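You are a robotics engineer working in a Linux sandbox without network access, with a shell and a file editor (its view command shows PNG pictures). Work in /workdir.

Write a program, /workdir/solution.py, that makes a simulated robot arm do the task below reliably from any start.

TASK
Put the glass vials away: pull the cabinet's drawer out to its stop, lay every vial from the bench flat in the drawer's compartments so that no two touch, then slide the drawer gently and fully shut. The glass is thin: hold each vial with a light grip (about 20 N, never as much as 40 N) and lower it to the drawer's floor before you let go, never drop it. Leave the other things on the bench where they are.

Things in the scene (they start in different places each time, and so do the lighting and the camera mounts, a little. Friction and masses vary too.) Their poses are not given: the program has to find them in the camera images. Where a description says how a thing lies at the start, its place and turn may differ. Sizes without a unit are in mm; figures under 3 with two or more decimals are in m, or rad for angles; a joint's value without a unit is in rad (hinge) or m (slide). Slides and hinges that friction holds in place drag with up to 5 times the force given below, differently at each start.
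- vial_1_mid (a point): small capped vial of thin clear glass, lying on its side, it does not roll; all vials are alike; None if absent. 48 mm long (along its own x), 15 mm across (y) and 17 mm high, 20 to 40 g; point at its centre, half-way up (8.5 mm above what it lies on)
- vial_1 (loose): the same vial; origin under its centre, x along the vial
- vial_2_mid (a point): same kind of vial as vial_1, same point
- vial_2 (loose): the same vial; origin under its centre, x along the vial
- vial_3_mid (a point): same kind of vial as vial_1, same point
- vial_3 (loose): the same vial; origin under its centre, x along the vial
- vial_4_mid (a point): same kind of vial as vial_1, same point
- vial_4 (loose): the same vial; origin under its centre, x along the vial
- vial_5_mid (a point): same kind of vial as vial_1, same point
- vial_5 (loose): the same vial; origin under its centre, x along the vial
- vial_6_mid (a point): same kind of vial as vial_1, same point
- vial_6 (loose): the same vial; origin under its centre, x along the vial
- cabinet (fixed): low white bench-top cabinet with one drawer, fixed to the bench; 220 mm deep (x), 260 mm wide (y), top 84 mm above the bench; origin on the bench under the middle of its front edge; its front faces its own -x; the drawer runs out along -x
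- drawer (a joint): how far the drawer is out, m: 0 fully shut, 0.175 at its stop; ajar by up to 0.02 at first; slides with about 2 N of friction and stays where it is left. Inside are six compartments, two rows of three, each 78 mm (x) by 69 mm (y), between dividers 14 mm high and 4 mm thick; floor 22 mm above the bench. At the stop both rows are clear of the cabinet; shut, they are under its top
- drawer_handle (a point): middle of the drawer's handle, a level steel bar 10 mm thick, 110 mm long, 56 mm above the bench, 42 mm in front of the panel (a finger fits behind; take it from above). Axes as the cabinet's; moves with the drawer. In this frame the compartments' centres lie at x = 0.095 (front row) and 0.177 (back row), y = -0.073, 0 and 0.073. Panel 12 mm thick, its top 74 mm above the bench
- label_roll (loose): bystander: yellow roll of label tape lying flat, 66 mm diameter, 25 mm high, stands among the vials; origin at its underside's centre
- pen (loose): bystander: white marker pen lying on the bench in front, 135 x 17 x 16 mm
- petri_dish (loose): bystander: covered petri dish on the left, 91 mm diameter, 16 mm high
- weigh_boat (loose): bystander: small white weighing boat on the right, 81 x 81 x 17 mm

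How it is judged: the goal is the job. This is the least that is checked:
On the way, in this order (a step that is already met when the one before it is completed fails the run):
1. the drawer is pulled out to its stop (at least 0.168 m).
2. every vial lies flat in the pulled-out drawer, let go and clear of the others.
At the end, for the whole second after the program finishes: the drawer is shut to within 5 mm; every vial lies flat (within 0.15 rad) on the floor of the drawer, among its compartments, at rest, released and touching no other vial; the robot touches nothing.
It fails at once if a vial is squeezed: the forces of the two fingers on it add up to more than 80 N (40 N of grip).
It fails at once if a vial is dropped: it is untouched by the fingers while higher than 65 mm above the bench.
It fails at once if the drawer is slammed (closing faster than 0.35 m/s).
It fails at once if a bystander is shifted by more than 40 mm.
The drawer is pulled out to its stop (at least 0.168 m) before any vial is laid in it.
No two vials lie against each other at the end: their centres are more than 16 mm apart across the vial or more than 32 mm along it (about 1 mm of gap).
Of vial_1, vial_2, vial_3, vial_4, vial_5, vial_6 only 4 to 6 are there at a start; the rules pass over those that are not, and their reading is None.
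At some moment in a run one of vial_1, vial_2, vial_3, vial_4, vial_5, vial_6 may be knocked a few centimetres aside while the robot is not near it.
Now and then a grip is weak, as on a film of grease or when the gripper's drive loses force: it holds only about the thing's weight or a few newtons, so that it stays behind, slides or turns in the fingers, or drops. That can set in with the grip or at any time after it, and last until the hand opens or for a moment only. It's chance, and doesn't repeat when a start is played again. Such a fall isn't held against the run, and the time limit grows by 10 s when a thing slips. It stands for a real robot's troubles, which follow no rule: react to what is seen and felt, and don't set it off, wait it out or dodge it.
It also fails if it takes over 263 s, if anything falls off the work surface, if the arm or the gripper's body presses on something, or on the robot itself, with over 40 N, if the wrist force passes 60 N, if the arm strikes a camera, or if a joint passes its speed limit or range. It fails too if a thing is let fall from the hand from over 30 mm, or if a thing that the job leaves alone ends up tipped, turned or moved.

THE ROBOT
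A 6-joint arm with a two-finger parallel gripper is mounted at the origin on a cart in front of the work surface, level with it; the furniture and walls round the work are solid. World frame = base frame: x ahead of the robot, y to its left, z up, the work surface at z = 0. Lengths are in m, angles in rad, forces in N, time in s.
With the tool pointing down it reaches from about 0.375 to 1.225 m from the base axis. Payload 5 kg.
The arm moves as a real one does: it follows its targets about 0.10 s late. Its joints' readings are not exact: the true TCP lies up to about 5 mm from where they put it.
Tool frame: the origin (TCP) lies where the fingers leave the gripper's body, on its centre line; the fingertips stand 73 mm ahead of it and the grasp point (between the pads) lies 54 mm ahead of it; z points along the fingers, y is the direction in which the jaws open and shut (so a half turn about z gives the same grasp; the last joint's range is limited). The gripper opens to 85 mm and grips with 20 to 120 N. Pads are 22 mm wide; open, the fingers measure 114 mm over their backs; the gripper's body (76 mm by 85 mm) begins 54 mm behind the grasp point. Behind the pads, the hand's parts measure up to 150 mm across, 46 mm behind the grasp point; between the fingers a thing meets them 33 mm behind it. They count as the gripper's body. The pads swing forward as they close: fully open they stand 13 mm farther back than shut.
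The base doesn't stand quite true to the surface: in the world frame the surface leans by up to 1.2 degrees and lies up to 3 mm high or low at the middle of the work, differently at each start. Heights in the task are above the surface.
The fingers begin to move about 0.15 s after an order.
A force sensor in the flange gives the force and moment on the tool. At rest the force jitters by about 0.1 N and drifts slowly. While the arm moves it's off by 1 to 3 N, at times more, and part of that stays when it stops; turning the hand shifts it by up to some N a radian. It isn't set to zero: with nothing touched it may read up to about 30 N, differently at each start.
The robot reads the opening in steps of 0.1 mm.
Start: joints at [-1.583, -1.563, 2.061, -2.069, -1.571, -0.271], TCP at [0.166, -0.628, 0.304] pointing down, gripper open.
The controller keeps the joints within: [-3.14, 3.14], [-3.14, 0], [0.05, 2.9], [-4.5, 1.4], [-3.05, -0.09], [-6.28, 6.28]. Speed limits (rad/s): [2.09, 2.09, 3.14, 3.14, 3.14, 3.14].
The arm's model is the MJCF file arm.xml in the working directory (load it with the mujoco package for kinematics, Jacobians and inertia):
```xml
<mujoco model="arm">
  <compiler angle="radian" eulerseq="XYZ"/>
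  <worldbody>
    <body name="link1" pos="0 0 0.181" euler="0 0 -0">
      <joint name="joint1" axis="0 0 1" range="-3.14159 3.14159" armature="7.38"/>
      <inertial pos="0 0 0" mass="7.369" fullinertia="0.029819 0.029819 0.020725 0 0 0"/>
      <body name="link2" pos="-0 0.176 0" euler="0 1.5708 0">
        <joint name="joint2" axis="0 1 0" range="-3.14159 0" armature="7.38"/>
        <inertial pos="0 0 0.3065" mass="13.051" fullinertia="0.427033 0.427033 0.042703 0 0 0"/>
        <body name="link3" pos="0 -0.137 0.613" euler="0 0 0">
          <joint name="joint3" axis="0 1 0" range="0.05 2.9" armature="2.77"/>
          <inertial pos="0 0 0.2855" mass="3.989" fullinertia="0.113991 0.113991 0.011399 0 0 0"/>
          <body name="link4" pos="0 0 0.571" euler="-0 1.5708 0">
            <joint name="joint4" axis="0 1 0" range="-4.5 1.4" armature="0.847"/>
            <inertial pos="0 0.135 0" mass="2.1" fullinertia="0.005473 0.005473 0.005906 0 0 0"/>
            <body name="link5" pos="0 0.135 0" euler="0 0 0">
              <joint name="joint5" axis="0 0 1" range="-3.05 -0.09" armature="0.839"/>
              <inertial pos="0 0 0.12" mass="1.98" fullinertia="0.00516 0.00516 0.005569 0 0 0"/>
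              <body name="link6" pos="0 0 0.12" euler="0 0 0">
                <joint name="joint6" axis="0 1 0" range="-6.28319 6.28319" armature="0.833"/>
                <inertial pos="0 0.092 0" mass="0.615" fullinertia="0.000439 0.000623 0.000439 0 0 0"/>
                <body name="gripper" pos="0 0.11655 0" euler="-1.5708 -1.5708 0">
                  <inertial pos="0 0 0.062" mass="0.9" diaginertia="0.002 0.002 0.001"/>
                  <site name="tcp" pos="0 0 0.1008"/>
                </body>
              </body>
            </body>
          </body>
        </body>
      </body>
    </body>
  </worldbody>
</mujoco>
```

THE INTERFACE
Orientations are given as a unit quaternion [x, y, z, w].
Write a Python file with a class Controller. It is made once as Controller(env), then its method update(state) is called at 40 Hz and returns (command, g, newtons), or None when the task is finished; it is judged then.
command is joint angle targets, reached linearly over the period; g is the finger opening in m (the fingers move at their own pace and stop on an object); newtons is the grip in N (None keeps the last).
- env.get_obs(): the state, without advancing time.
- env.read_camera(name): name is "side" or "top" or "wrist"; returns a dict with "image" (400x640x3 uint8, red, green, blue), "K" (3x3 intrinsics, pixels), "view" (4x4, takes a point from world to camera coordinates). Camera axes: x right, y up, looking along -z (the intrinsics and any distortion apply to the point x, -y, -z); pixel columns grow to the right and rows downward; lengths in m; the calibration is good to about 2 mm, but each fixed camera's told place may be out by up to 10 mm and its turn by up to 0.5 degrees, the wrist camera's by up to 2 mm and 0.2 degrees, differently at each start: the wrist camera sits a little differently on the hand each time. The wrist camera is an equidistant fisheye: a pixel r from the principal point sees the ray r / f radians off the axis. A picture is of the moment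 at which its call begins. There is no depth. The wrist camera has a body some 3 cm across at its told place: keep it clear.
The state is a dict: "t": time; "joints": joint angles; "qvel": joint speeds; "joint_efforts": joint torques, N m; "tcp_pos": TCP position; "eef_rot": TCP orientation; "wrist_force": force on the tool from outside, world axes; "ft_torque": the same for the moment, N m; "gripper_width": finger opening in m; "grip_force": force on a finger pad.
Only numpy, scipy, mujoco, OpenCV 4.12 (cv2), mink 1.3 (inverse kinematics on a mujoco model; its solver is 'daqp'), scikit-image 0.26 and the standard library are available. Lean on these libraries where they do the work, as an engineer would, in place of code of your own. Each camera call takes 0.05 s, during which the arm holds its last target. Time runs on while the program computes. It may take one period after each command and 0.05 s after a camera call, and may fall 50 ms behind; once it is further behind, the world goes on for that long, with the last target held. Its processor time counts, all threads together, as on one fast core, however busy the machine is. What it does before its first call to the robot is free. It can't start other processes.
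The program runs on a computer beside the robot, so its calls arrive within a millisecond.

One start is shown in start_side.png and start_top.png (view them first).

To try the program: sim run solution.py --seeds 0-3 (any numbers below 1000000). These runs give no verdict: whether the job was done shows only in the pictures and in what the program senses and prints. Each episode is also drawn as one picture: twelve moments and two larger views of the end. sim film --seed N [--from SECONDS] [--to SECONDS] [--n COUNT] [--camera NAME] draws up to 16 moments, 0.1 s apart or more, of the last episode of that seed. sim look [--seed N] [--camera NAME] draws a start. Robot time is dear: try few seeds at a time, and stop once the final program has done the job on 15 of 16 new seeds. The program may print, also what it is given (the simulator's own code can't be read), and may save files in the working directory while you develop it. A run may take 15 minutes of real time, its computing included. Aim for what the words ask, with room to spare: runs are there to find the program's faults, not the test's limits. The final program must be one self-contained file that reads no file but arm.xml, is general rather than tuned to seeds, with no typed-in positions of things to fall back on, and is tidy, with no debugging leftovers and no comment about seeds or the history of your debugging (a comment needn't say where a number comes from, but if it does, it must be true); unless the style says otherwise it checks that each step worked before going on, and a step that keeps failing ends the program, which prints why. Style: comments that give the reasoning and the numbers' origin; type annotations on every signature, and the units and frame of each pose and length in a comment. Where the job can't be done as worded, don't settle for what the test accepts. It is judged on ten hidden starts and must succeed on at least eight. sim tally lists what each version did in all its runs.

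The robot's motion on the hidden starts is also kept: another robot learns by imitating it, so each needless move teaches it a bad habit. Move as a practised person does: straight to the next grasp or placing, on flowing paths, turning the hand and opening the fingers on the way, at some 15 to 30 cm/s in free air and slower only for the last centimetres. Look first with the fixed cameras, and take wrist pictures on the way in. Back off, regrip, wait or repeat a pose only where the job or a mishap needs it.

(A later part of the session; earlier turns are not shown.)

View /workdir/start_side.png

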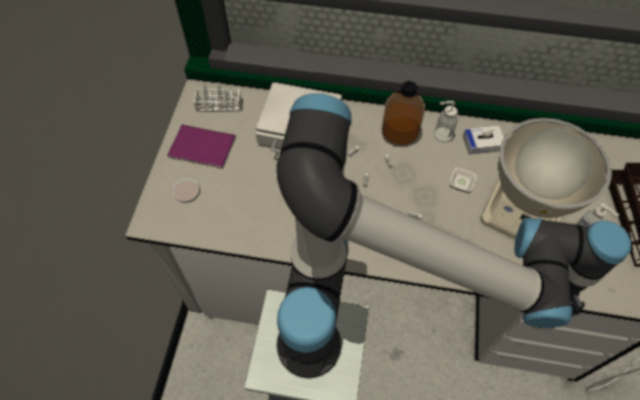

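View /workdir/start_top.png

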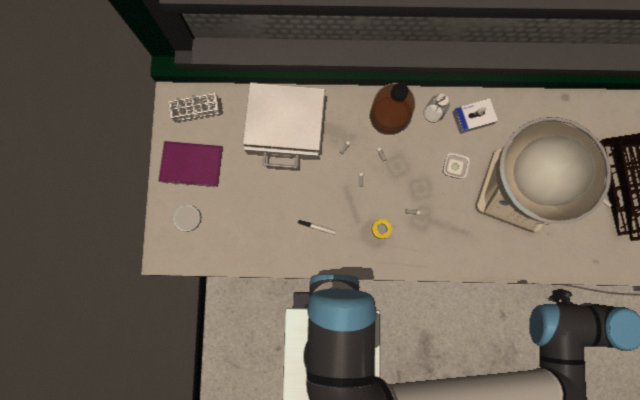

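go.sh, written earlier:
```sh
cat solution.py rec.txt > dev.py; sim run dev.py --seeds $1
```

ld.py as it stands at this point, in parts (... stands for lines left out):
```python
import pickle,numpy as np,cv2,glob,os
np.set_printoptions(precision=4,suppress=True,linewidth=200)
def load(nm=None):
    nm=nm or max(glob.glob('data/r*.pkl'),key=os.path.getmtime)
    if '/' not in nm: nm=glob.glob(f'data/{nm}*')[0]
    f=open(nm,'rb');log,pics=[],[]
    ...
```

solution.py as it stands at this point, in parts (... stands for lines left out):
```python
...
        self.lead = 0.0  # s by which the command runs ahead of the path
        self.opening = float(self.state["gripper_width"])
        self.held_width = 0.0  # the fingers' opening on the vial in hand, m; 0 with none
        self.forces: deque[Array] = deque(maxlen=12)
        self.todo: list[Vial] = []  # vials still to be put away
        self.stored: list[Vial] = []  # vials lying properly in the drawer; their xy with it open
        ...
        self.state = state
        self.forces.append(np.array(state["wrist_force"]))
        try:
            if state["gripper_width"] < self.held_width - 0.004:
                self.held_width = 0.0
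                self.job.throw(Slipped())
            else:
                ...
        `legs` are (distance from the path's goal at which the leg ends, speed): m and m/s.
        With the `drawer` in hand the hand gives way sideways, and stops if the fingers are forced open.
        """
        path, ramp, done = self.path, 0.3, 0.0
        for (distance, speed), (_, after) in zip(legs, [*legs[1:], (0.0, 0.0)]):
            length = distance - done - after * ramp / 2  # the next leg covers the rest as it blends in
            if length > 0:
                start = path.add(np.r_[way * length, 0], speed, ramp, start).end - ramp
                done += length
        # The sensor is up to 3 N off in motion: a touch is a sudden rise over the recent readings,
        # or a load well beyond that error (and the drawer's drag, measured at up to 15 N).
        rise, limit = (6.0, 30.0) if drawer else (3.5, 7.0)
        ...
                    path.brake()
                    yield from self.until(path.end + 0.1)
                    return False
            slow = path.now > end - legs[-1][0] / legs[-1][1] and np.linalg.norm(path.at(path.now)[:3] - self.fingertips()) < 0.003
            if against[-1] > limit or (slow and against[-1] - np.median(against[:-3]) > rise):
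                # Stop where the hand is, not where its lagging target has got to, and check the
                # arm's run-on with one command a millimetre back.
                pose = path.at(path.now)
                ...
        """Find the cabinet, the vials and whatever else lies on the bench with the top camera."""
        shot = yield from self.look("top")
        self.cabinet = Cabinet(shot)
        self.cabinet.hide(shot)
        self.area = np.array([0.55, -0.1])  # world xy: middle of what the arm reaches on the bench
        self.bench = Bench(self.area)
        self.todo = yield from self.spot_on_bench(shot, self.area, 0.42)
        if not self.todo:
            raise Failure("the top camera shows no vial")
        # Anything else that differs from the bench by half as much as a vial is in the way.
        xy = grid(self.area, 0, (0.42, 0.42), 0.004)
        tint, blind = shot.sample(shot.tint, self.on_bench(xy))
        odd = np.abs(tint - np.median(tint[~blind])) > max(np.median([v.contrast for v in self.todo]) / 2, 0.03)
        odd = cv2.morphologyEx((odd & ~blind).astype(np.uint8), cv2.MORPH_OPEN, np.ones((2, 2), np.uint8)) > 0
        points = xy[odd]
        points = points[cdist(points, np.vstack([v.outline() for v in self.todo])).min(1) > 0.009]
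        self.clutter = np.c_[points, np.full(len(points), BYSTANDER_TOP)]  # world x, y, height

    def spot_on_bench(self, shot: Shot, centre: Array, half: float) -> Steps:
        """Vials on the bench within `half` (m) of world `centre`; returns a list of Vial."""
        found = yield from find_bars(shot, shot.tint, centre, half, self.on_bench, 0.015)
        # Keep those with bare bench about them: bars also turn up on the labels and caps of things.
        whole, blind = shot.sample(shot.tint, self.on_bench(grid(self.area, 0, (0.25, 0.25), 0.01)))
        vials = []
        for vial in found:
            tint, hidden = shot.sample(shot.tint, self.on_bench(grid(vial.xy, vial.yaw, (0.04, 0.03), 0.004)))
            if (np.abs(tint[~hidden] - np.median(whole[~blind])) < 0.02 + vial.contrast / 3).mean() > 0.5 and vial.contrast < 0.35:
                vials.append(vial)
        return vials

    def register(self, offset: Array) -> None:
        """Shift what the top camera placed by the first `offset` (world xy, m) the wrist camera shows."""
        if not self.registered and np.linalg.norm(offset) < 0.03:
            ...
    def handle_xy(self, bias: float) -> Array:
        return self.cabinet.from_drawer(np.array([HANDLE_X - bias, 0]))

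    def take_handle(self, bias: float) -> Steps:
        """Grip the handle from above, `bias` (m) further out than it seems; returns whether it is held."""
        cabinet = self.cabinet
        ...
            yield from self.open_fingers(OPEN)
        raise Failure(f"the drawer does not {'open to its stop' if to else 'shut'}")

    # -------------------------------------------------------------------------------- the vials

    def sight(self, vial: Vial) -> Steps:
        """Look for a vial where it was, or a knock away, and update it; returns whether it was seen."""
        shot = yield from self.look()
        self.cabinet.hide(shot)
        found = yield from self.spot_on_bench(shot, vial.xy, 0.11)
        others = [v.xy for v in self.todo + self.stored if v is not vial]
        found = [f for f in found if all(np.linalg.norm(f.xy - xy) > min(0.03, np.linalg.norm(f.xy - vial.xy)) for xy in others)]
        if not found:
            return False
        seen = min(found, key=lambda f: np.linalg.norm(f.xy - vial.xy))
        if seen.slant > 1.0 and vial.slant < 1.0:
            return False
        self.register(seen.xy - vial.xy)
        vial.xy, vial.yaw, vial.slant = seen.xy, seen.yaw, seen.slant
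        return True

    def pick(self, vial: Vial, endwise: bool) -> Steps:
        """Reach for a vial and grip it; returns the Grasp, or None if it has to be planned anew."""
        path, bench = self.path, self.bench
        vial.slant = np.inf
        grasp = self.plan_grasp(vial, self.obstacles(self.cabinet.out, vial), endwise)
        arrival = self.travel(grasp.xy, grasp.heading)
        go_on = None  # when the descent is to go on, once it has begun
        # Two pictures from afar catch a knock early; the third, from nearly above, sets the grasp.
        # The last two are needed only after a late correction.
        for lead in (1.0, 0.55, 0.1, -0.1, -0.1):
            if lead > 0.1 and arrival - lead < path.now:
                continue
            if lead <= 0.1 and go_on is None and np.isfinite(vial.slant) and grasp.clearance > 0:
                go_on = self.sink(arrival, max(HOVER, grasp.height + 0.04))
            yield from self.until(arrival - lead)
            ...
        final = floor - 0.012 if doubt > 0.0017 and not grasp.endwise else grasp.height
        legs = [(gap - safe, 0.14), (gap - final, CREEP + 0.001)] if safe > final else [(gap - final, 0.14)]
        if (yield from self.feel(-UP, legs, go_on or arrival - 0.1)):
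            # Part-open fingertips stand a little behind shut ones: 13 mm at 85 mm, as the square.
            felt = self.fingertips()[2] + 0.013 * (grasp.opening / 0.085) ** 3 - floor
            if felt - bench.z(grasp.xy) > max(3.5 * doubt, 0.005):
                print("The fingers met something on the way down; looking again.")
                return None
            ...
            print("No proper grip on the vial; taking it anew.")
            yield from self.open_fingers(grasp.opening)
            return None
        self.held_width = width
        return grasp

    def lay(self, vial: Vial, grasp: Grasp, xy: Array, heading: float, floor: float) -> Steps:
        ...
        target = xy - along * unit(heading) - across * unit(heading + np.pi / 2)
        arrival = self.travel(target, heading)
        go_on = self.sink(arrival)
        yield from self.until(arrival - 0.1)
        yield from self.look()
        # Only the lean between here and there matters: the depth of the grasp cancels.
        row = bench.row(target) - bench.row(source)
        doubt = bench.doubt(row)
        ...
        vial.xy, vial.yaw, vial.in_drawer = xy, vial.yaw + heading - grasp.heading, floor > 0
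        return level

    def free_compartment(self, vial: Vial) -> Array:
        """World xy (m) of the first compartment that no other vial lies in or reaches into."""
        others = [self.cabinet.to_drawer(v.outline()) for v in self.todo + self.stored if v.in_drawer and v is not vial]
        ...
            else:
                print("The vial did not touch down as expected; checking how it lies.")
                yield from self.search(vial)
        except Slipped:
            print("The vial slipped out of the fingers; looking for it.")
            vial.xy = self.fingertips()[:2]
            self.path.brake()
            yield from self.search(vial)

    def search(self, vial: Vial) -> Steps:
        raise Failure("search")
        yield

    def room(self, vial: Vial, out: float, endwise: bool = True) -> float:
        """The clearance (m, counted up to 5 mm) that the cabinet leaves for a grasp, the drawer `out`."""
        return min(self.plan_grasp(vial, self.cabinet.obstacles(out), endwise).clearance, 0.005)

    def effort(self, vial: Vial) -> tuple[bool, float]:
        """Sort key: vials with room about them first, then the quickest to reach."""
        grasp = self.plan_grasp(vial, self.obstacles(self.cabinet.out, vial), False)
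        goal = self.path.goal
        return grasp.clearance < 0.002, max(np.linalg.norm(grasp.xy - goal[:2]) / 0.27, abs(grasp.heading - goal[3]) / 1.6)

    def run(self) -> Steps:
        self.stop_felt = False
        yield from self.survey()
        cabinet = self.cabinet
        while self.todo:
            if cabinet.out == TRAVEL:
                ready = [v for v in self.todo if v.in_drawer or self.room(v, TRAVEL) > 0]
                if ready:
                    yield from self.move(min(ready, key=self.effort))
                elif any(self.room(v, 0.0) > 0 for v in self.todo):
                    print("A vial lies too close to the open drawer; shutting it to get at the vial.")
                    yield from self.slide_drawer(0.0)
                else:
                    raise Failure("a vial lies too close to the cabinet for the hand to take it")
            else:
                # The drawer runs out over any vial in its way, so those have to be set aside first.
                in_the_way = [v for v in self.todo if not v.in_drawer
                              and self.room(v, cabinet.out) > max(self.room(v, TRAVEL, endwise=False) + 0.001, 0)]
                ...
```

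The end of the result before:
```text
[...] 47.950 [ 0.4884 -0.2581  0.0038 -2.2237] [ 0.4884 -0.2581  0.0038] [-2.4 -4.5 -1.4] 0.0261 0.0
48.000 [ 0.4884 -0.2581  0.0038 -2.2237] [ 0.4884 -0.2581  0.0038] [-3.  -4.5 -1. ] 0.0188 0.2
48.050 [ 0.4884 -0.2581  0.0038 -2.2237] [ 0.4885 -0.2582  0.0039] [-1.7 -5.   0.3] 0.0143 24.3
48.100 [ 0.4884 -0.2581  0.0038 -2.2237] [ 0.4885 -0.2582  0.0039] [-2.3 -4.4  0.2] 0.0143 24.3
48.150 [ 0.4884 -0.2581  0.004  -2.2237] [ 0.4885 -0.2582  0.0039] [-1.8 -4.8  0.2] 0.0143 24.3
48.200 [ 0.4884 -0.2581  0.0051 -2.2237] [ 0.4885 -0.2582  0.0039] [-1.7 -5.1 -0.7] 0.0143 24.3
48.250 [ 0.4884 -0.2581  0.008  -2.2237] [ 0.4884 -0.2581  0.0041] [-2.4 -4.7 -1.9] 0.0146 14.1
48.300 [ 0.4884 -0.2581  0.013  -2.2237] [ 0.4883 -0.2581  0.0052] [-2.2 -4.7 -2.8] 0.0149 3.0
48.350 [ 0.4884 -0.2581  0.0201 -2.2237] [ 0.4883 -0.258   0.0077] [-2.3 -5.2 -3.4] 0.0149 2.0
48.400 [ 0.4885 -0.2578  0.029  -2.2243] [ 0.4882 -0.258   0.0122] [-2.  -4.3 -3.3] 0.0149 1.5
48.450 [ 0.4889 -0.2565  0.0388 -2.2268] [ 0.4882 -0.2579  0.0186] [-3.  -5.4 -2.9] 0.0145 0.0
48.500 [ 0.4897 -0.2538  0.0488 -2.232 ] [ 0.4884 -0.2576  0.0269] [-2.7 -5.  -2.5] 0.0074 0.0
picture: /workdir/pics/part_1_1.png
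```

```bash
cd /workdir; python - <<'E'
from ld import *
log,pics=load()
print([(round(l[0]['t'],2),round(l[0]['grip_force'],1),round(l[0]['gripper_width']*1e3,1)) for l in log if 13.9<l[0]['t']<16][::2])
W=[p for p in pics if p['name']=='wrist' and p['st']['grip_force']>1]
cv2.imwrite('pics/a.png',np.hstack([cv2.resize(p['image'][150:330,280:410],None,fx=3,fy=3,interpolation=cv2.INTER_CUBIC) for p in W])[...,::-1])
E
```

View /workdir/pics/a.png

View /workdir/pics/part_1_1.png

```text
[(13.93, 25.3, 14.3), (13.97, 6.8, 14.9), (14.03, 2.2, 14.9), (14.07, 26.7, 14.2), (14.12, 26.7, 14.2), (14.18, 26.7, 14.2), (14.22, 26.7, 14.2), (14.28, 26.7, 14.2), (14.32, 26.7, 14.2), (14.38, 26.7, 14.2), (14.43, 26.7, 14.2), (14.47, 26.7, 14.2), (14.53, 26.7, 14.2), (14.57, 26.7, 14.2), (14.62, 26.7, 14.2), (14.68, 26.7, 14.2), (14.72, 26.7, 14.2), (14.78, 26.7, 14.2), (14.82, 26.7, 14.2), (14.88, 26.7, 14.2), (14.93, 26.7, 14.2), (14.97, 26.7, 14.2), (15.03, 26.7, 14.2), (15.07, 26.7, 14.2), (15.12, 26.7, 14.2), (15.18, 26.7, 14.2), (15.22, 26.8, 14.2), (15.28, 26.8, 14.2), (15.32, 26.8, 14.2), (15.38, 26.8, 14.2), (15.43, 26.8, 14.2), (15.47, 26.8, 14.2), (15.53, 26.8, 14.2), (15.57, 26.8, 14.2), (15.62, 26.8, 14.2), (15.68, 26.8, 14.2), (15.72, 26.8, 14.2), (15.78, 26.8, 14.2), (15.82, 26.8, 14.2), (15.88, 26.8, 14.2), (15.93, 26.8, 14.2), (15.97, 26.8, 14.2)]
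```

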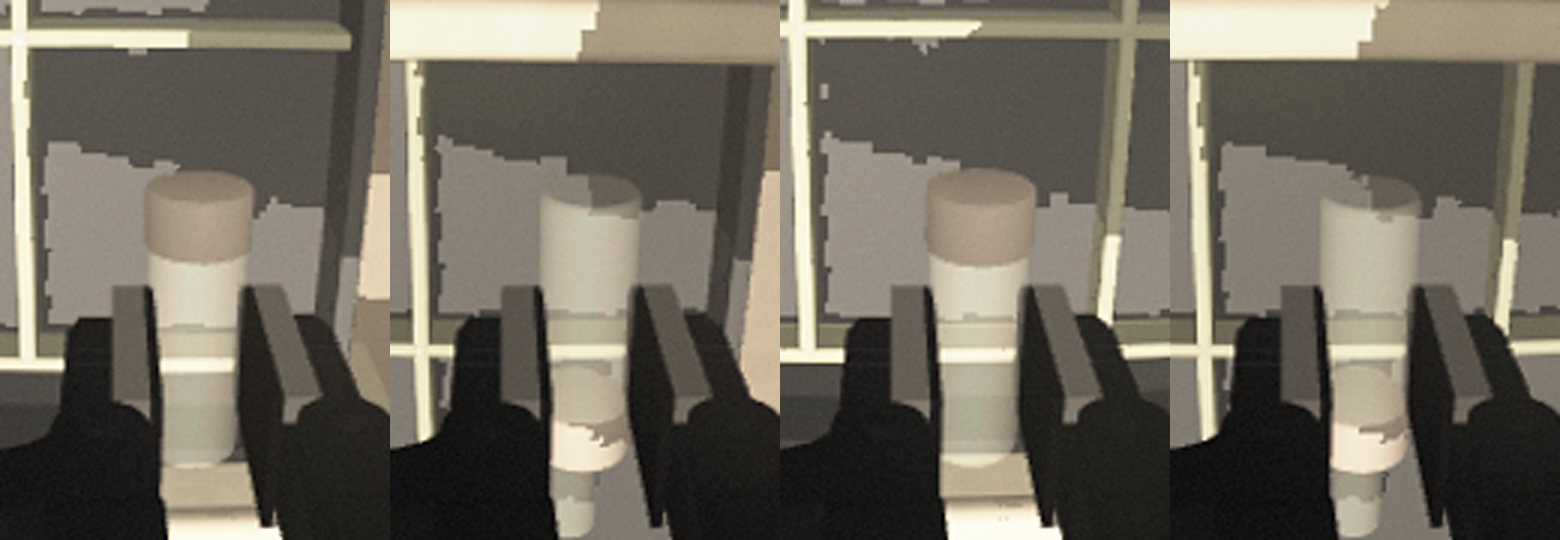

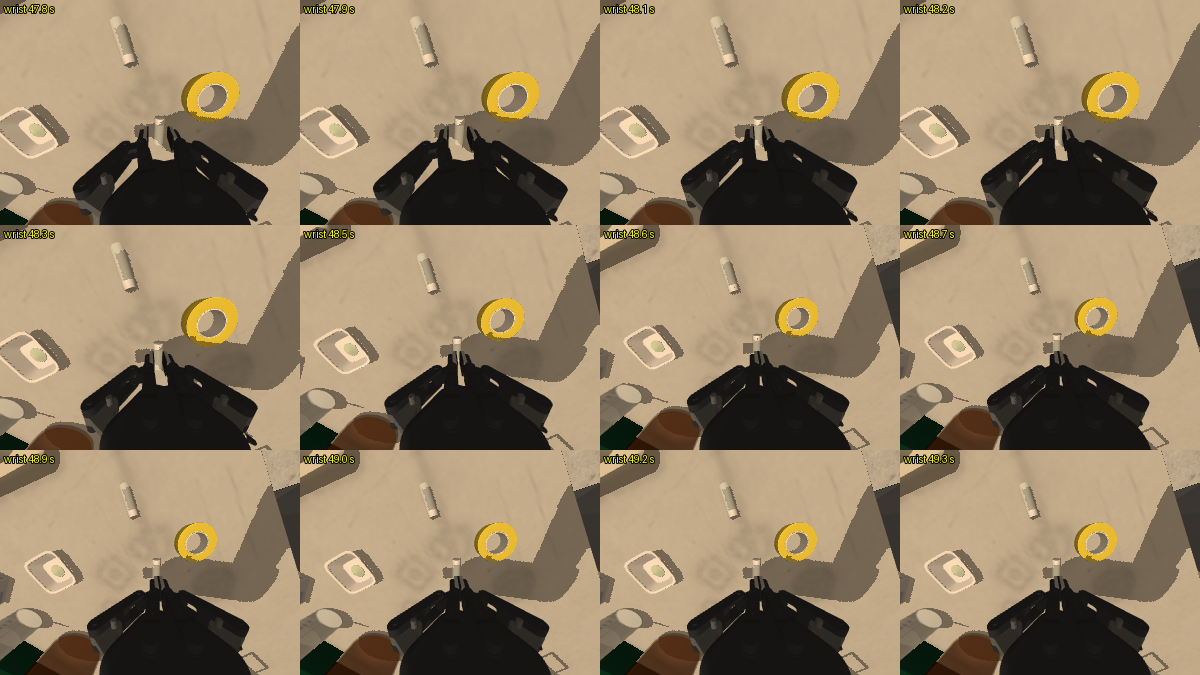

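```bash
cd /workdir; cat > v6.py <<'E'
from ld import *
import solution as S,sys
def feats(p,pose):
    s=S.Shot(p,p['name']=='wrist')
    c=pose[:2]-.095*S.unit(pose[3])
    xy=S.grid(c,pose[3],(.095,.125),.001)[::-1,::-1]
    P=np.dstack([xy,0*xy[...,0]+.028])
    im,_=s.sample(p['image'],P)
    f=np.log(cv2.GaussianBlur(im.astype('f4'),(0,0),.8)+3)
    g=lambda a,k:cv2.cvtColor(np.clip(128+(a-np.median(a))*k,0,255).astype('u1'),cv2.COLOR_GRAY2RGB)
    op=cv2.morphologyEx(f[...,2],cv2.MORPH_OPEN,cv2.getStructuringElement(cv2.MORPH_ELLIPSE,(9,9)))
    return np.hstack([im,g(f[...,2]-f[...,0],700),g(f[...,1]-f[...,0],1400),g(2*f[...,1]-f[...,0]-f[...,2],700),g(op,130)])
if __name__=='__main__':
    log,pics=load('r23288');pose=np.array([.660,.2224,-.0038,.136,-.016,0,.175])
    cv2.imwrite('pics/a.png',cv2.resize(np.vstack([feats(min(pics,key=lambda p:abs(p['st']['t']-t)),pose) for t in (45.65,46.75,56.17,56.88,57.0)]),None,fx=1.5,fy=1.5)[...,::-1])
E
python v6.py
```

View /workdir/pics/a.png

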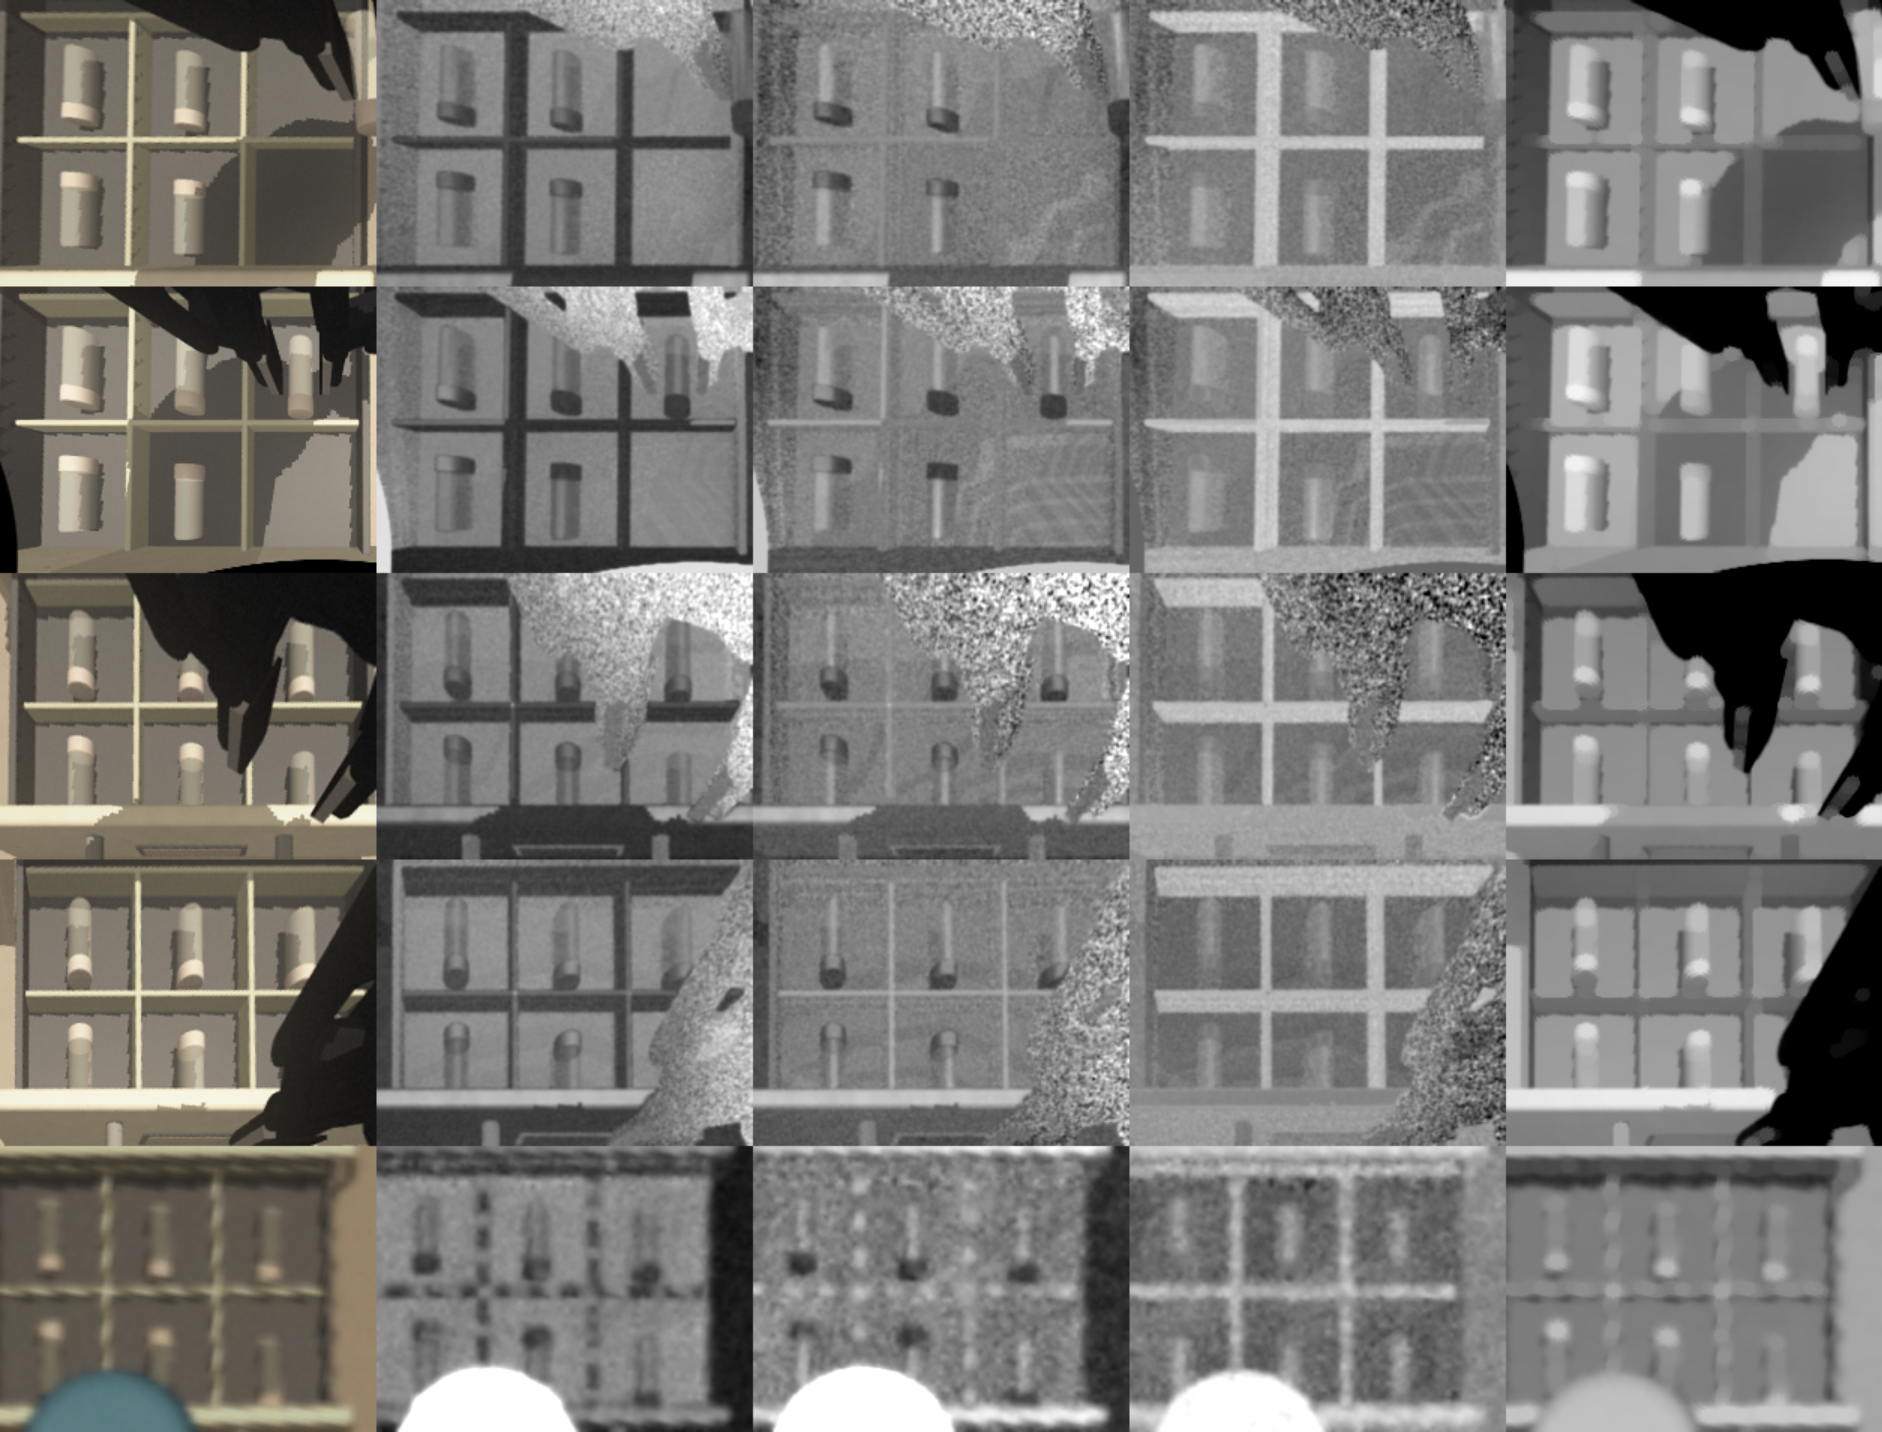

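```bash
cd /workdir; python - <<'E'
s=open('solution.py').read()
def rep(a,b):
    global s
    assert s.count(a)==1,(s.count(a),a)
    s=s.replace(a,b)
def between(a,b,new):
    global s
    i=s.index(a);j=s.index(b,i);s=s[:i]+new+s[j:]
rep('''        self.forces: deque''','''        self.held_force = 0.0  # the pad force with which that vial was gripped, N
        self.shifted = False  # whether that vial may have slid or turned since
        self.stop_felt = False  # whether the drawer's place is known by touch
        self.forces: deque''')
rep('''        self.stop_felt = False
        yield from self.survey()''','''        yield from self.survey()''')
rep('''        try:
            if state["gripper_width"]''','''        # A sound grip reads steady to about 0.3 N; it sags while it is weak, and reads otherwise
        # once the vial sits elsewhere on the pads.
        self.shifted |= bool(self.held_width) and abs(state["grip_force"] - self.held_force) > 1.0
        try:
            if state["gripper_width"]''')
rep('''        self.held_width = width
''','''        self.held_width, self.held_force, self.shifted = width, self.state["grip_force"], False
''')
between("        path, ramp, done = self.path, 0.3, 0.0","        # The sensor is up",'''        path, ramp, done, slow_from = self.path, 0.3, 0.0, self.path.now
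        for (distance, speed), (_, after) in zip(legs, [*legs[1:], (0.0, 0.0)]):
            length = distance - done - after * ramp / 2  # the next leg covers the rest as it blends in
            if length > 0:
                start = path.add(np.r_[way * length, 0], speed, ramp, start).end - ramp
                done += length
                if speed > 0.05:
                    slow_from = start + ramp
''')
between("            slow = path.now > end","                # Stop where",'''            if against[-1] > limit or (path.now > slow_from and against[-1] - np.median(against[:-3]) > rise):
''')
between("    def take_handle","    # -------------------------------------------------------------------------------- the vials",'''    def reach_handle(self, bias: float, strayed: bool) -> Steps:
        """Lower the open fingers round the handle, `bias` (m) further out than it seems to be;
        `strayed` says that the drawer may not be where it was left."""
        cabinet = self.cabinet
        self.opening = OPEN + 0.002  # leaves the back finger 10 mm from the panel, 12 from the bar

        def heading() -> float:
            return nearest_turn(cabinet.yaw + np.pi / 2, self.path.goal[3], np.pi)

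        arrival = self.travel(self.handle_xy(bias), heading())
        if not cabinet.views:
            before = cabinet.pose[:2].copy()
            for lead in (0.9, 0.55, 0.2):
                yield from self.until(arrival - lead)
                yield from cabinet.refine((yield from self.look()))
                self.steer(self.handle_xy(bias), heading())
            if cabinet.views[-1][1].sum() < 30:
                raise Failure("the wrist camera does not show the cabinet where the top camera did")
            self.register(cabinet.pose[:2] - before)
            self.bench.learn(self.bench.row(cabinet.pose), cabinet.pose[2], 0.003)
        elif strayed:
            yield from self.until(arrival)
            cabinet.align((yield from self.look()), 0, 0.04)
            arrival = self.steer(self.handle_xy(bias), heading()).end
        # Fingertips 14 mm below the bar, which puts it near the middle of the pads.
        drop = self.path.goal[2] - self.bench.z(self.path.goal) - (HANDLE_HEIGHT - 0.014)
        yield from self.until(arrival - 0.1)
        yield from self.feel(-UP, [(drop, 0.12)])

    def draw(self, to: float) -> Steps:
        """With the handle gripped, slide the drawer towards `to` (m); returns whether it was felt
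        to reach that end of its travel."""
        cabinet, sign = self.cabinet, 1 if to else -1
        begin, ahead = self.fingertips(), -sign * unit(cabinet.yaw)
        cabinet.pose[6] += HANDLE_X - cabinet.to_drawer(begin)[0]  # the bar is now where the hand is
        distance = sign * (to - cabinet.out)
        doubt = 0.003 if self.stop_felt else 0.007  # of where the end lies: known by touch, or by eye
        stopped = yield from self.feel(np.r_[ahead, ahead @ self.bench.plane[1:]],
                                       [(distance - doubt, 0.15), (distance + 0.008, CREEP)], drawer=True)
        end = self.fingertips()
        lag = max(self.state["gripper_width"] - HANDLE_THICKNESS, 0) / 2  # if the fingers gave way
        cabinet.pose[6] += HANDLE_X - cabinet.to_drawer(end)[0] - sign * lag
        if not stopped or sign * (to - cabinet.out) > doubt:
            return False
        if not self.stop_felt and distance > 0.1:
            # The hand has followed the slide, which runs level with the bench.
            self.bench.learn(np.r_[0, (end - begin)[:2]], (end - begin)[2], 0.001)
        # The end stop fixes the cabinet's place along its x better than the camera did.
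        cabinet.pose[:2] -= (cabinet.out - to) * unit(cabinet.yaw)
        cabinet.pose[6], self.stop_felt = to, True
        return True

    def slide_drawer(self, to: float) -> Steps:
        """Move the drawer to an end of its travel, 0 or TRAVEL (m), and let go of it."""
        round_bar = False
        for attempt in range(TRIES):
            # Erring towards the middle lets the closing fingers slide the drawer, not jam it at a stop.
            bias = 0.002 * np.sign(TRAVEL / 2 - self.cabinet.out)
            if round_bar:
                self.opening = NARROW
                yield from self.until(self.steer(self.handle_xy(bias), self.path.goal[3]).end + 0.1)
            else:
                yield from self.reach_handle(bias, strayed=attempt > 0)
            if abs((yield from self.close_fingers()) - HANDLE_THICKNESS) < 0.004 and (yield from self.draw(to)):
                yield from self.open_fingers(OPEN)
                return
            print("The drawer did not get to the end of its travel; gripping the handle anew.")
            round_bar = HANDLE_THICKNESS / 2 < self.state["gripper_width"] < 0.06
            if not round_bar:
                yield from self.open_fingers(OPEN)
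        raise Failure(f"the drawer does not {'open to its stop' if to else 'shut'}")

''')
between("    def sight(","    def pick(",'''    def unclaimed(self, found: list[Vial], vial: Vial) -> Vial | None:
        """Of the `found` vials that are none of the other known ones, the nearest to `vial`."""
        others = [v for v in self.todo + self.stored if v is not vial]
        free = [f for f in found
                if all(np.linalg.norm(f.xy - v.xy) > min(0.025, np.linalg.norm(f.xy - vial.xy)) for v in others)]
        return min(free, key=lambda f: np.linalg.norm(f.xy - vial.xy), default=None)

    def sight(self, vial: Vial) -> Steps:
        """Look for a vial where it was, or a knock away, and update it; returns whether it was seen."""
        shot = yield from self.look()
        found = yield from (self.spot_in_drawer(shot) if vial.in_drawer else self.spot_on_bench(shot, vial.xy, 0.11))
        seen = self.unclaimed(found, vial)
        if seen is None or seen.slant > max(vial.slant, 1.0):
            return False
        self.register(seen.xy - vial.xy)
        vial.xy, vial.yaw, vial.slant = seen.xy, seen.yaw, seen.slant
        return True

''')
rep('''        self.cabinet.hide(shot)
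        self.area''','''        self.area''')
between('''        found = yield from find_bars(shot, shot.tint''',"    def register",'''        self.cabinet.hide(shot)
        found = yield from find_bars(shot, shot.tint, centre, half, self.on_bench, 0.015)
        tint, blind = shot.sample(shot.tint, self.on_bench(grid(self.area, 0, (0.25, 0.25), 0.01)))

        def on_bare_bench(vial: Vial) -> bool:
            """Bars also turn up on the labels and caps of other things."""
            about, hidden = shot.sample(shot.tint, self.on_bench(grid(vial.xy, vial.yaw, (0.04, 0.03), 0.004)))
            return (np.abs(about[~hidden] - np.median(tint[~blind])) < 0.02 + min(vial.contrast, 0.2) / 3).mean() > 0.5

        return [vial for vial in found if on_bare_bench(vial)]

    def spot_in_drawer(self, shot: Shot) -> Steps:
        """Vials in the open drawer; returns a list of Vial."""
        # On its grey floor they show by brightness; a 9 pixel opening wipes out the thin dividers.
        layer = cv2.morphologyEx(shot.shade, cv2.MORPH_OPEN, cv2.getStructuringElement(cv2.MORPH_ELLIPSE, (9, 9)))
        found = yield from find_bars(shot, layer, self.cabinet.from_drawer(COMPARTMENTS.mean(0)), 0.15,
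                                     lambda xy: self.bench.above(xy, FLOOR + VIAL_HEIGHT / 2), 0.03)
        for vial in found:
            vial.in_drawer = True
        return [vial for vial in found if self.over_drawer(vial.xy, 0.0)]

    def over_drawer(self, xy: Array, margin: float) -> bool:
        """Whether world `xy` lies within `margin` (m) of the open drawer's compartments."""
        inside = np.abs(self.cabinet.to_drawer(xy) - COMPARTMENTS) < COMPARTMENT_HALF + 0.002 + margin
        return self.cabinet.out == TRAVEL and bool(inside.all(1).any())

''')
rep('''            # Part-open fingertips stand a little behind shut ones: 13 mm at 85 mm, as the square.
            felt = self.fingertips()[2] + 0.013 * (grasp.opening / 0.085) ** 3 - floor
            if felt - bench.z(grasp.xy) > max(3.5 * doubt, 0.005):''','''            # Open fingertips stand back: 13 mm at 85 mm, but on their arc under 1 mm at 32 mm.
            felt = self.fingertips()[2] + 0.013 * (grasp.opening / 0.085) ** 3 - floor
            if felt - bench.z(grasp.xy) > max(3.5 * doubt, 0.008):''')
between("        yield from self.until(arrival - 0.1)\n        yield from self.look()\n","    def free_compartment",'''        yield from self.until(go_on - PERIOD)
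        # Only the lean between here and there matters: the depth of the grasp cancels.
        row = bench.row(target) - bench.row(source)
        doubt = bench.doubt(row)
        expected = source_z + row @ bench.plane + floor
        gap = path.goal[2] - expected
        if self.shifted or vial.in_drawer:  # it may hang up to half its length lower
            legs = [(gap - VIAL_LENGTH / 2, 0.14), (gap + 0.025, 2 * CREEP)]
        else:  # the middle leg forgives a slide that went unnoticed
            legs = [(gap - 3 * doubt - 0.005, 0.14), (gap - 2.5 * doubt, 0.014), (gap + 0.025, CREEP)]
        if not (yield from self.feel(-UP, legs, go_on, steady=bench.row(target))):
            raise Failure("nothing was felt under the vial")
        early = self.fingertips()[2] - expected
        if abs(early) < 3 * doubt + 0.001 and not (self.shifted or vial.in_drawer):
            bench.learn(row, row @ bench.plane + early, 0.0005)
        # Short of a divider's height, the vial is on the floor and too level to stay on end.
        level = self.fingertips()[2] - bench.z(target) - floor < TIP_HEIGHT + 0.011
        yield from self.open_fingers(grasp.opening if grasp.endwise else NARROW)
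        vial.xy, vial.yaw, vial.in_drawer = xy, vial.yaw + heading - grasp.heading, floor > 0
        return level

'''.replace(", steady=bench.row(target)",""))
rep("if self.shifted or vial.in_drawer:  # it","if self.shifted or vial.in_drawer:  # it")
rep('''        if not (yield from self.feel(-UP, legs, go_on)):
            raise Failure("nothing was felt under the vial")
        early = self.fingertips()[2] - expected
        if abs(early) < 3 * doubt + 0.001 and not (self.shifted or vial.in_drawer):''','''        seated = not (self.shifted or vial.in_drawer)  # noted now, as the touch itself moves the pad force
        if not (yield from self.feel(-UP, legs, go_on)):
            raise Failure("nothing was felt under the vial")
        early = self.fingertips()[2] - expected
        if seated and abs(early) < 3 * doubt + 0.001:''')
between("        except Slipped:\n","    def room(",'''        except Slipped:
            print("The vial slipped out of the fingers; going back for it.")
            self.path.brake()
            self.opening = OPEN
            vial.xy, vial.in_drawer = self.fingertips()[:2], False
            if self.over_drawer(vial.xy, 0.08) or self.room(vial, self.cabinet.out) < 0.005:
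                yield from self.search(vial)

    def search(self, vial: Vial) -> Steps:
        """Find a vial that may be anywhere: look down where it was, into the drawer and over the
        bench, until it is seen. One that has come to lie properly in the drawer is left there."""
        drawer = self.cabinet.from_drawer(COMPARTMENTS.mean(0))
        near = self.over_drawer(vial.xy, 0.0)
        # The second look at the drawer has the hand turned, which moves its shadow and blind spot.
        views = [(drawer if near else vial.xy, 0.0), (vial.xy if near else drawer, 0.0), (drawer, 1.0), (self.area, 0.0)]
        for centre, turn in views:
            heading = nearest_turn(self.cabinet.yaw + np.pi + turn, self.path.goal[3], 2 * np.pi)
            # The camera, 77 mm off the hand's axis, goes over the spot, high enough to take in the drawer.
            yield from self.until(self.travel(centre - 0.077 * unit(heading), heading, 0.15))
            shot = yield from self.look()
            found = yield from self.spot_in_drawer(shot)
            found += yield from self.spot_on_bench(shot, centre, 0.2)
            seen = self.unclaimed(found, vial)
            if seen is None:
                shot = yield from self.look("top")
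                seen = self.unclaimed((yield from self.spot_on_bench(shot, self.area, 0.42)), vial)
            if seen is not None:
                vial.xy, vial.yaw, vial.in_drawer = seen.xy, seen.yaw, seen.in_drawer
                apart = all(cdist(vial.outline(), v.outline()).min() > 0.004 for v in self.stored)
                if vial.in_drawer and self.lies_flat(vial) and apart:
                    self.todo.remove(vial)
                    self.stored.append(vial)
                return
        raise Failure("a vial is lost: it is to be seen neither on the bench nor in the drawer")

''')
open('solution.py','w').write(s)
E
cat > pk.py <<'E'
from ld import *
import sys
for f in sorted(glob.glob('data/r*.pkl'),key=os.path.getmtime)[-int(sys.argv[1]):]:
    log=load(f)[0];print(f,end=' ');peaks(log)
    g=[(round(l[0]['t'],1)) for a,l in zip(log,log[1:]) if l[2]==0 and a[0]['grip_force']>15>=l[0]['grip_force']];print('   weak at',g)
E
sh go.sh 110; sh go.sh 4-5; python pk.py 3
```

```text
seed 110: ran (61.95 s)
  peaks (forces smoothed over 0.04 s; joint_speed as a share of its limit): {'wrist_N': 17.34, 'joint_speed': 0.52}
  printed:
    data/r24737_297.pkl
      2.9 sight False [ 0.5436 -0.0363] [0. 0.] inf
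      3.4 sight True [ 0.5612 -0.0364] [17.6 -0.1] 0.75
      3.9 sight True [ 0.5618 -0.0375] [ 0.6 -1. ] 0.35
      3.9-6.8 feel empty True h=-0.3 legs [48.2 72. ] plane [0. 0. 0.]  
      7.2 grip 0.0143 25.3
      8.7-10.9 feel held True h=2.3 legs [47.3 52.9 81. ] plane [0.0004 0.     0.0003]  
      12.6-13.4 feel empty False h=42.4 legs [58.1] plane [-0.0005  0.0046  0.0124]  
      13.8 grip 0.0090 27.0
      13.8-16.8 feel drawer True h=39.7 legs [163.7 178.7] plane [-0.0005  0.0046  0.0124] out -0.1746 [ 0.6456  0.0595 -0.0011  0.011   0.009  -0.0141  0.0043]
      17.8 sight False [ 0.5168 -0.1275] [0. 0.] inf
      18.1 sight True [ 0.5172 -0.1278] [ 0.3 -0.3] 0.32
      18.7 sight True [ 0.5169 -0.1275] [-0.3  0.3] 0.33
      18.7-19.5 feel empty False h=4.5 legs [56.] plane [-0.0004  0.0154  0.0079]  
      19.8 grip 0.0143 23.6
      21.8-23.9 feel held True h=25.4 legs [24.8 30.5 58.9] plane [-0.0004  0.0154  0.0079]  
      25.1 sight True [ 0.4211 -0.0775] [ 0.2 -4.6] 1.7
      25.5 sight True [ 0.4218 -0.0749] [0.8 2.6] 0.21
      26.0 sight True [ 0.4236 -0.0735] [1.7 1.4] 0.33
      26.0-26.9 feel empty False h=4.6 legs [56.] plane [-0.0002  0.0157  0.0057]  
      27.2 grip 0.0143 23.5
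      29.0-31.4 feel held True h=22.0 legs [27.3 32.5 58.9] plane [-0.0002  0.0157  0.0057]  
      32.7 sight False [ 0.5797 -0.178 ] [0. 0.] inf
      33.2 sight True [ 0.5871 -0.1309] [ 7.4 47.1] 1.59
      33.9 sight True [ 0.5802 -0.1818] [ -6.9 -51. ] 1.46
      34.9 sight True [ 0.5791 -0.1821] [-1.1 -0.3] 0.4
      34.9-35.7 feel empty False h=4.4 legs [56.4] plane [-0.0002  0.0157  0.0057]  
      36.0 grip 0.0143 24.1
      37.7-39.3 feel held True h=25.9 legs [26.9 32.2 58.9] plane [-0.0002  0.0157  0.0057]  
      40.8 sight True [ 0.3701 -0.2223] [-0.5 -5.2] 0.81
      41.2 sight True [ 0.3706 -0.2203] [0.5 2. ] 0.44
      41.7 sight True [ 0.3705 -0.219 ] [-0.1  1.3] 0.33
      41.7-42.6 feel empty False h=4.5 legs [56.] plane [-0.0002  0.0162  0.0053]  
      42.9 grip 0.0143 24.0
      44.8-46.4 feel held True h=26.2 legs [26.9 32.2 58.9] plane [-0.0002  0.0162  0.0053]  
      48.0 sight True [ 0.4892 -0.3694] [ 1.1 -5.2] 0.96
      48.5 sight True [ 0.4879 -0.3667] [-1.2  2.7] 0.49
      49.0 sight True [ 0.4871 -0.3656] [-0.9  1.2] 0.33
      49.0-49.8 feel empty False h=4.6 legs [56.] plane [-0.0002  0.0166  0.0053]  
      50.2 grip 0.0143 23.8
      52.3-53.8 feel held True h=25.9 legs [27.3 32.5 58.9] plane [-0.0002  0.0166  0.0053]  
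      55.9-56.7 feel empty False h=42.4 legs [58.] plane [-0.0002  0.0166  0.0051]  
      57.1 grip 0.0091 26.7
      57.1-59.5 feel drawer True h=42.3 legs [170.1 181.1] plane [-0.0002  0.0166  0.0051] out 0.0006 [ 0.646   0.0595 -0.0011  0.011   0.009  -0.0141  0.1731]
    Done: 5 vials are in the drawer, and it is shut.
seed 110 drawn, picture: /workdir/pics/film_15_110.png
1 run
seed 4: ran (58.15 s)
  peaks (forces smoothed over 0.04 s; joint_speed as a share of its limit): {'wrist_N': 23.16, 'joint_speed': 0.46}
  printed:
    data/r24915_326.pkl
      4.4-5.3 feel empty False h=42.5 legs [62.] plane [-0.0022 -0.0022 -0.0066]  
      5.7 grip 0.0091 27.6
      5.7-8.6 feel drawer True h=43.6 legs [156.6 171.6] plane [-0.0022 -0.0022 -0.0066] out -0.1740 [ 0.6332  0.1502 -0.0057 -0.0996 -0.0033 -0.0042  0.0114]
      9.8 sight False [ 0.554  -0.0732] [0. 0.] inf
      10.3 sight True [ 0.5546 -0.0742] [ 0.5 -1. ] 0.34
      10.7 sight True [ 0.5558 -0.0677] [1.2 6.6] 0.35
      10.7-12.5 feel empty True h=3.6 legs [51.3 72. ] plane [-0.0021 -0.0092 -0.0053]  
      12.9 grip 0.0143 25.4
      14.8-16.9 feel held True h=28.3 legs [20.9 27.3 59. ] plane [ 0.0023 -0.0104 -0.0125]  
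      18.7 sight True [ 0.4246 -0.1821] [-6.1 -8.4] 0.81
      19.2 sight True [ 0.4253 -0.1779] [0.7 4.2] 0.25
      19.7 sight True [ 0.4217 -0.1776] [-3.6  0.3] 0.3
      19.7-20.5 feel empty False h=4.7 legs [56.] plane [ 0.002  -0.0099 -0.0049]  
      20.9 grip 0.0143 23.6
      23.2-24.7 feel held True h=26.5 legs [26.4 31.9 58.9] plane [ 0.002  -0.0099 -0.0049]  
      26.6 sight True [ 0.4808 -0.2443] [-2.8 -7.7] 1.06
      27.1 sight True [ 0.4791 -0.2404] [-1.6  3.9] 0.58
      27.5 sight True [ 0.4741 -0.2359] [-5.   4.5] 0.32
      27.5-28.4 feel empty False h=4.4 legs [56.] plane [ 0.002  -0.0092 -0.0043]  
      28.7 grip 0.0143 24.7
      31.0-32.5 feel held True h=26.0 legs [27.2 32.4 58.9] plane [ 0.002  -0.0092 -0.0043]  
      34.2 sight True [ 0.6591 -0.2373] [-0.9 -7. ] 1.12
      34.6 sight False [ 0.6591 -0.2373] [0. 0.] 1.12
      35.1 sight True [ 0.651  -0.2299] [-8.1  7.3] 0.31
      35.8 sight True [ 0.6517 -0.2299] [0.7 0.1] 0.41
      35.8-36.5 feel empty False h=4.7 legs [56.] plane [ 0.002  -0.0093 -0.0043]  
      36.9 grip 0.0143 24.5
      39.2-41.0 feel held True h=26.5 legs [25.1 30.8 58.9] plane [ 0.002  -0.0093 -0.0043]  
      43.2 sight False [ 0.5592 -0.3961] [0. 0.] inf
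      43.7 sight False [ 0.5592 -0.3961] [0. 0.] inf
      44.2 sight True [ 0.5543 -0.4063] [ -4.9 -10.2] 1.4
      44.9 sight True [ 0.5545 -0.4033] [0.2 3. ] 0.35
      44.9-45.6 feel empty False h=4.3 legs [56.] plane [ 0.002  -0.0108 -0.004 ]  
      46.0 grip 0.0143 24.2
      48.5-50.0 feel held True h=26.3 legs [27.4 32.6 58.9] plane [ 0.002  -0.0108 -0.004 ]  
      52.0-52.9 feel empty False h=42.5 legs [58.] plane [ 0.002  -0.0108 -0.0039]  
      53.3 grip 0.0091 26.3
      53.3-55.8 feel drawer True h=41.9 legs [170.1 181.1] plane [ 0.002  -0.0108 -0.0039] out 0.0006 [ 0.6342  0.1501 -0.0057 -0.0996 -0.0033 -0.0042  0.1731]
    Done: 5 vials are in the drawer, and it is shut.
seed 5: ran (60.75 s)
  peaks (forces smoothed over 0.04 s; joint_speed as a share of its limit): {'wrist_N': 13.33, 'joint_speed': 0.56}
  printed:
    data/r24915_325.pkl
      4.5-5.4 feel empty False h=42.4 legs [61.7] plane [-0.002  -0.0023 -0.0062]  
      5.8 grip 0.0091 27.0
      5.8-8.6 feel drawer True h=41.9 legs [167.9 182.9] plane [-0.002  -0.0023 -0.0062] out -0.1737 [ 0.6486  0.1649 -0.0053 -0.0474  0.0056  0.0123  0.0001]
      10.3 sight True [ 0.5748 -0.1929] [-2.7 -5.6] 0.76
      10.8 sight True [ 0.574 -0.192] [-0.7  1. ] 0.41
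      11.2 sight True [ 0.5691 -0.1931] [-4.9 -1.1] 0.31
      11.2-14.6 feel empty True h=-4.7 legs [48.9 72. ] plane [-0.002  -0.0012 -0.0064]  
      15.0 grip 0.0143 25.4
      17.4-19.0 feel held True h=32.1 legs [20.1 26.6 59. ] plane [-0.0052 -0.0008  0.0021]  
      20.9 sight True [ 0.6267 -0.2272] [ 1.7 -8.1] 0.91
      21.4 sight True [ 0.6271 -0.223 ] [0.4 4.2] 0.4
      21.9 sight True [ 0.627  -0.2205] [-0.1  2.5] 0.33
      21.9-22.6 feel empty False h=4.3 legs [56.] plane [-0.0041 -0.0009  0.0158]  
      23.0 grip 0.0143 24.4
      25.5-28.4 feel held True h=28.6 legs [ 9.9 58.9] plane [-0.0041 -0.0009  0.0158]  
      30.2 sight True [ 0.4908 -0.2273] [-1.8 -9.3] 1.02
      30.7 sight True [ 0.4889 -0.223 ] [-1.9  4.4] 0.54
      31.1 sight True [ 0.4881 -0.2205] [-0.8  2.5] 0.33
      31.1-32.0 feel empty False h=4.6 legs [56.] plane [-0.0041 -0.0009  0.0158]  
      32.4 grip 0.0143 23.9
      34.6-36.1 feel held True h=26.6 legs [26.7 32.1 58.9] plane [-0.0041 -0.0009  0.0158]  
      38.0 sight True [ 0.6348 -0.2993] [ -0.6 -10.2] 0.84
      38.4 sight True [ 0.6335 -0.2962] [-1.3  3.1] 0.26
      39.0 sight True [ 0.6313 -0.2969] [-2.2 -0.7] 0.31
      39.0-39.7 feel empty False h=4.6 legs [56.] plane [-0.0041  0.0011  0.0162]  
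      40.1 grip 0.0143 24.2
      42.6-44.3 feel held True h=26.6 legs [25.9 31.4 58.9] plane [-0.0041  0.0011  0.0162]  
      46.5 sight True [ 0.5247 -0.4013] [ -2.1 -10.3] 0.87
      47.0 sight True [ 0.5235 -0.3984] [-1.2  2.9] 0.36
      47.5 sight True [ 0.5202 -0.398 ] [-3.3  0.4] 0.31
      47.5-48.2 feel empty False h=4.4 legs [56.] plane [-0.004  -0.0005  0.0166]  
      48.6 grip 0.0143 23.8
      51.2-52.7 feel held True h=26.2 legs [27.2 32.5 58.9] plane [-0.004  -0.0005  0.0166]  
      54.7-55.6 feel empty False h=42.4 legs [58.] plane [-0.004  -0.0003  0.0166]  
      56.0 grip 0.0091 26.8
      56.0-58.3 feel drawer True h=42.0 legs [170.1 181.1] plane [-0.004  -0.0003  0.0166] out 0.0005 [ 0.6499  0.1648 -0.0053 -0.0474  0.0056  0.0123  0.1731]
    Done: 5 vials are in the drawer, and it is shut.
seed 4 drawn, picture: /workdir/pics/film_17_4.png
seed 5 drawn, picture: /workdir/pics/film_17_5.png
2 run
data/r24737_297.pkl peaks [(6.8, 14), (11.9, 10), (13.7, 17), (14.7, 16), (15.6, 11), (16.8, 24), (31.4, 11), (32.8, 11), (33.2, 13), (57.4, 11), (59.5, 20)] grip max 32.2 gaps []
   weak at []
data/r24915_325.pkl peaks [(8.6, 16), (10.3, 11), (14.6, 15), (38.1, 11), (56.2, 12), (58.3, 18)] grip max 28.2 gaps []
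   weak at [23.4]
data/r24915_326.pkl peaks [(4.1, 11), (6.0, 12), (7.0, 12), (8.7, 25), (12.5, 20), (27.2, 10), (53.5, 16), (54.1, 13), (54.5, 13), (55.8, 22)] grip max 29.9 gaps []
   weak at []
```

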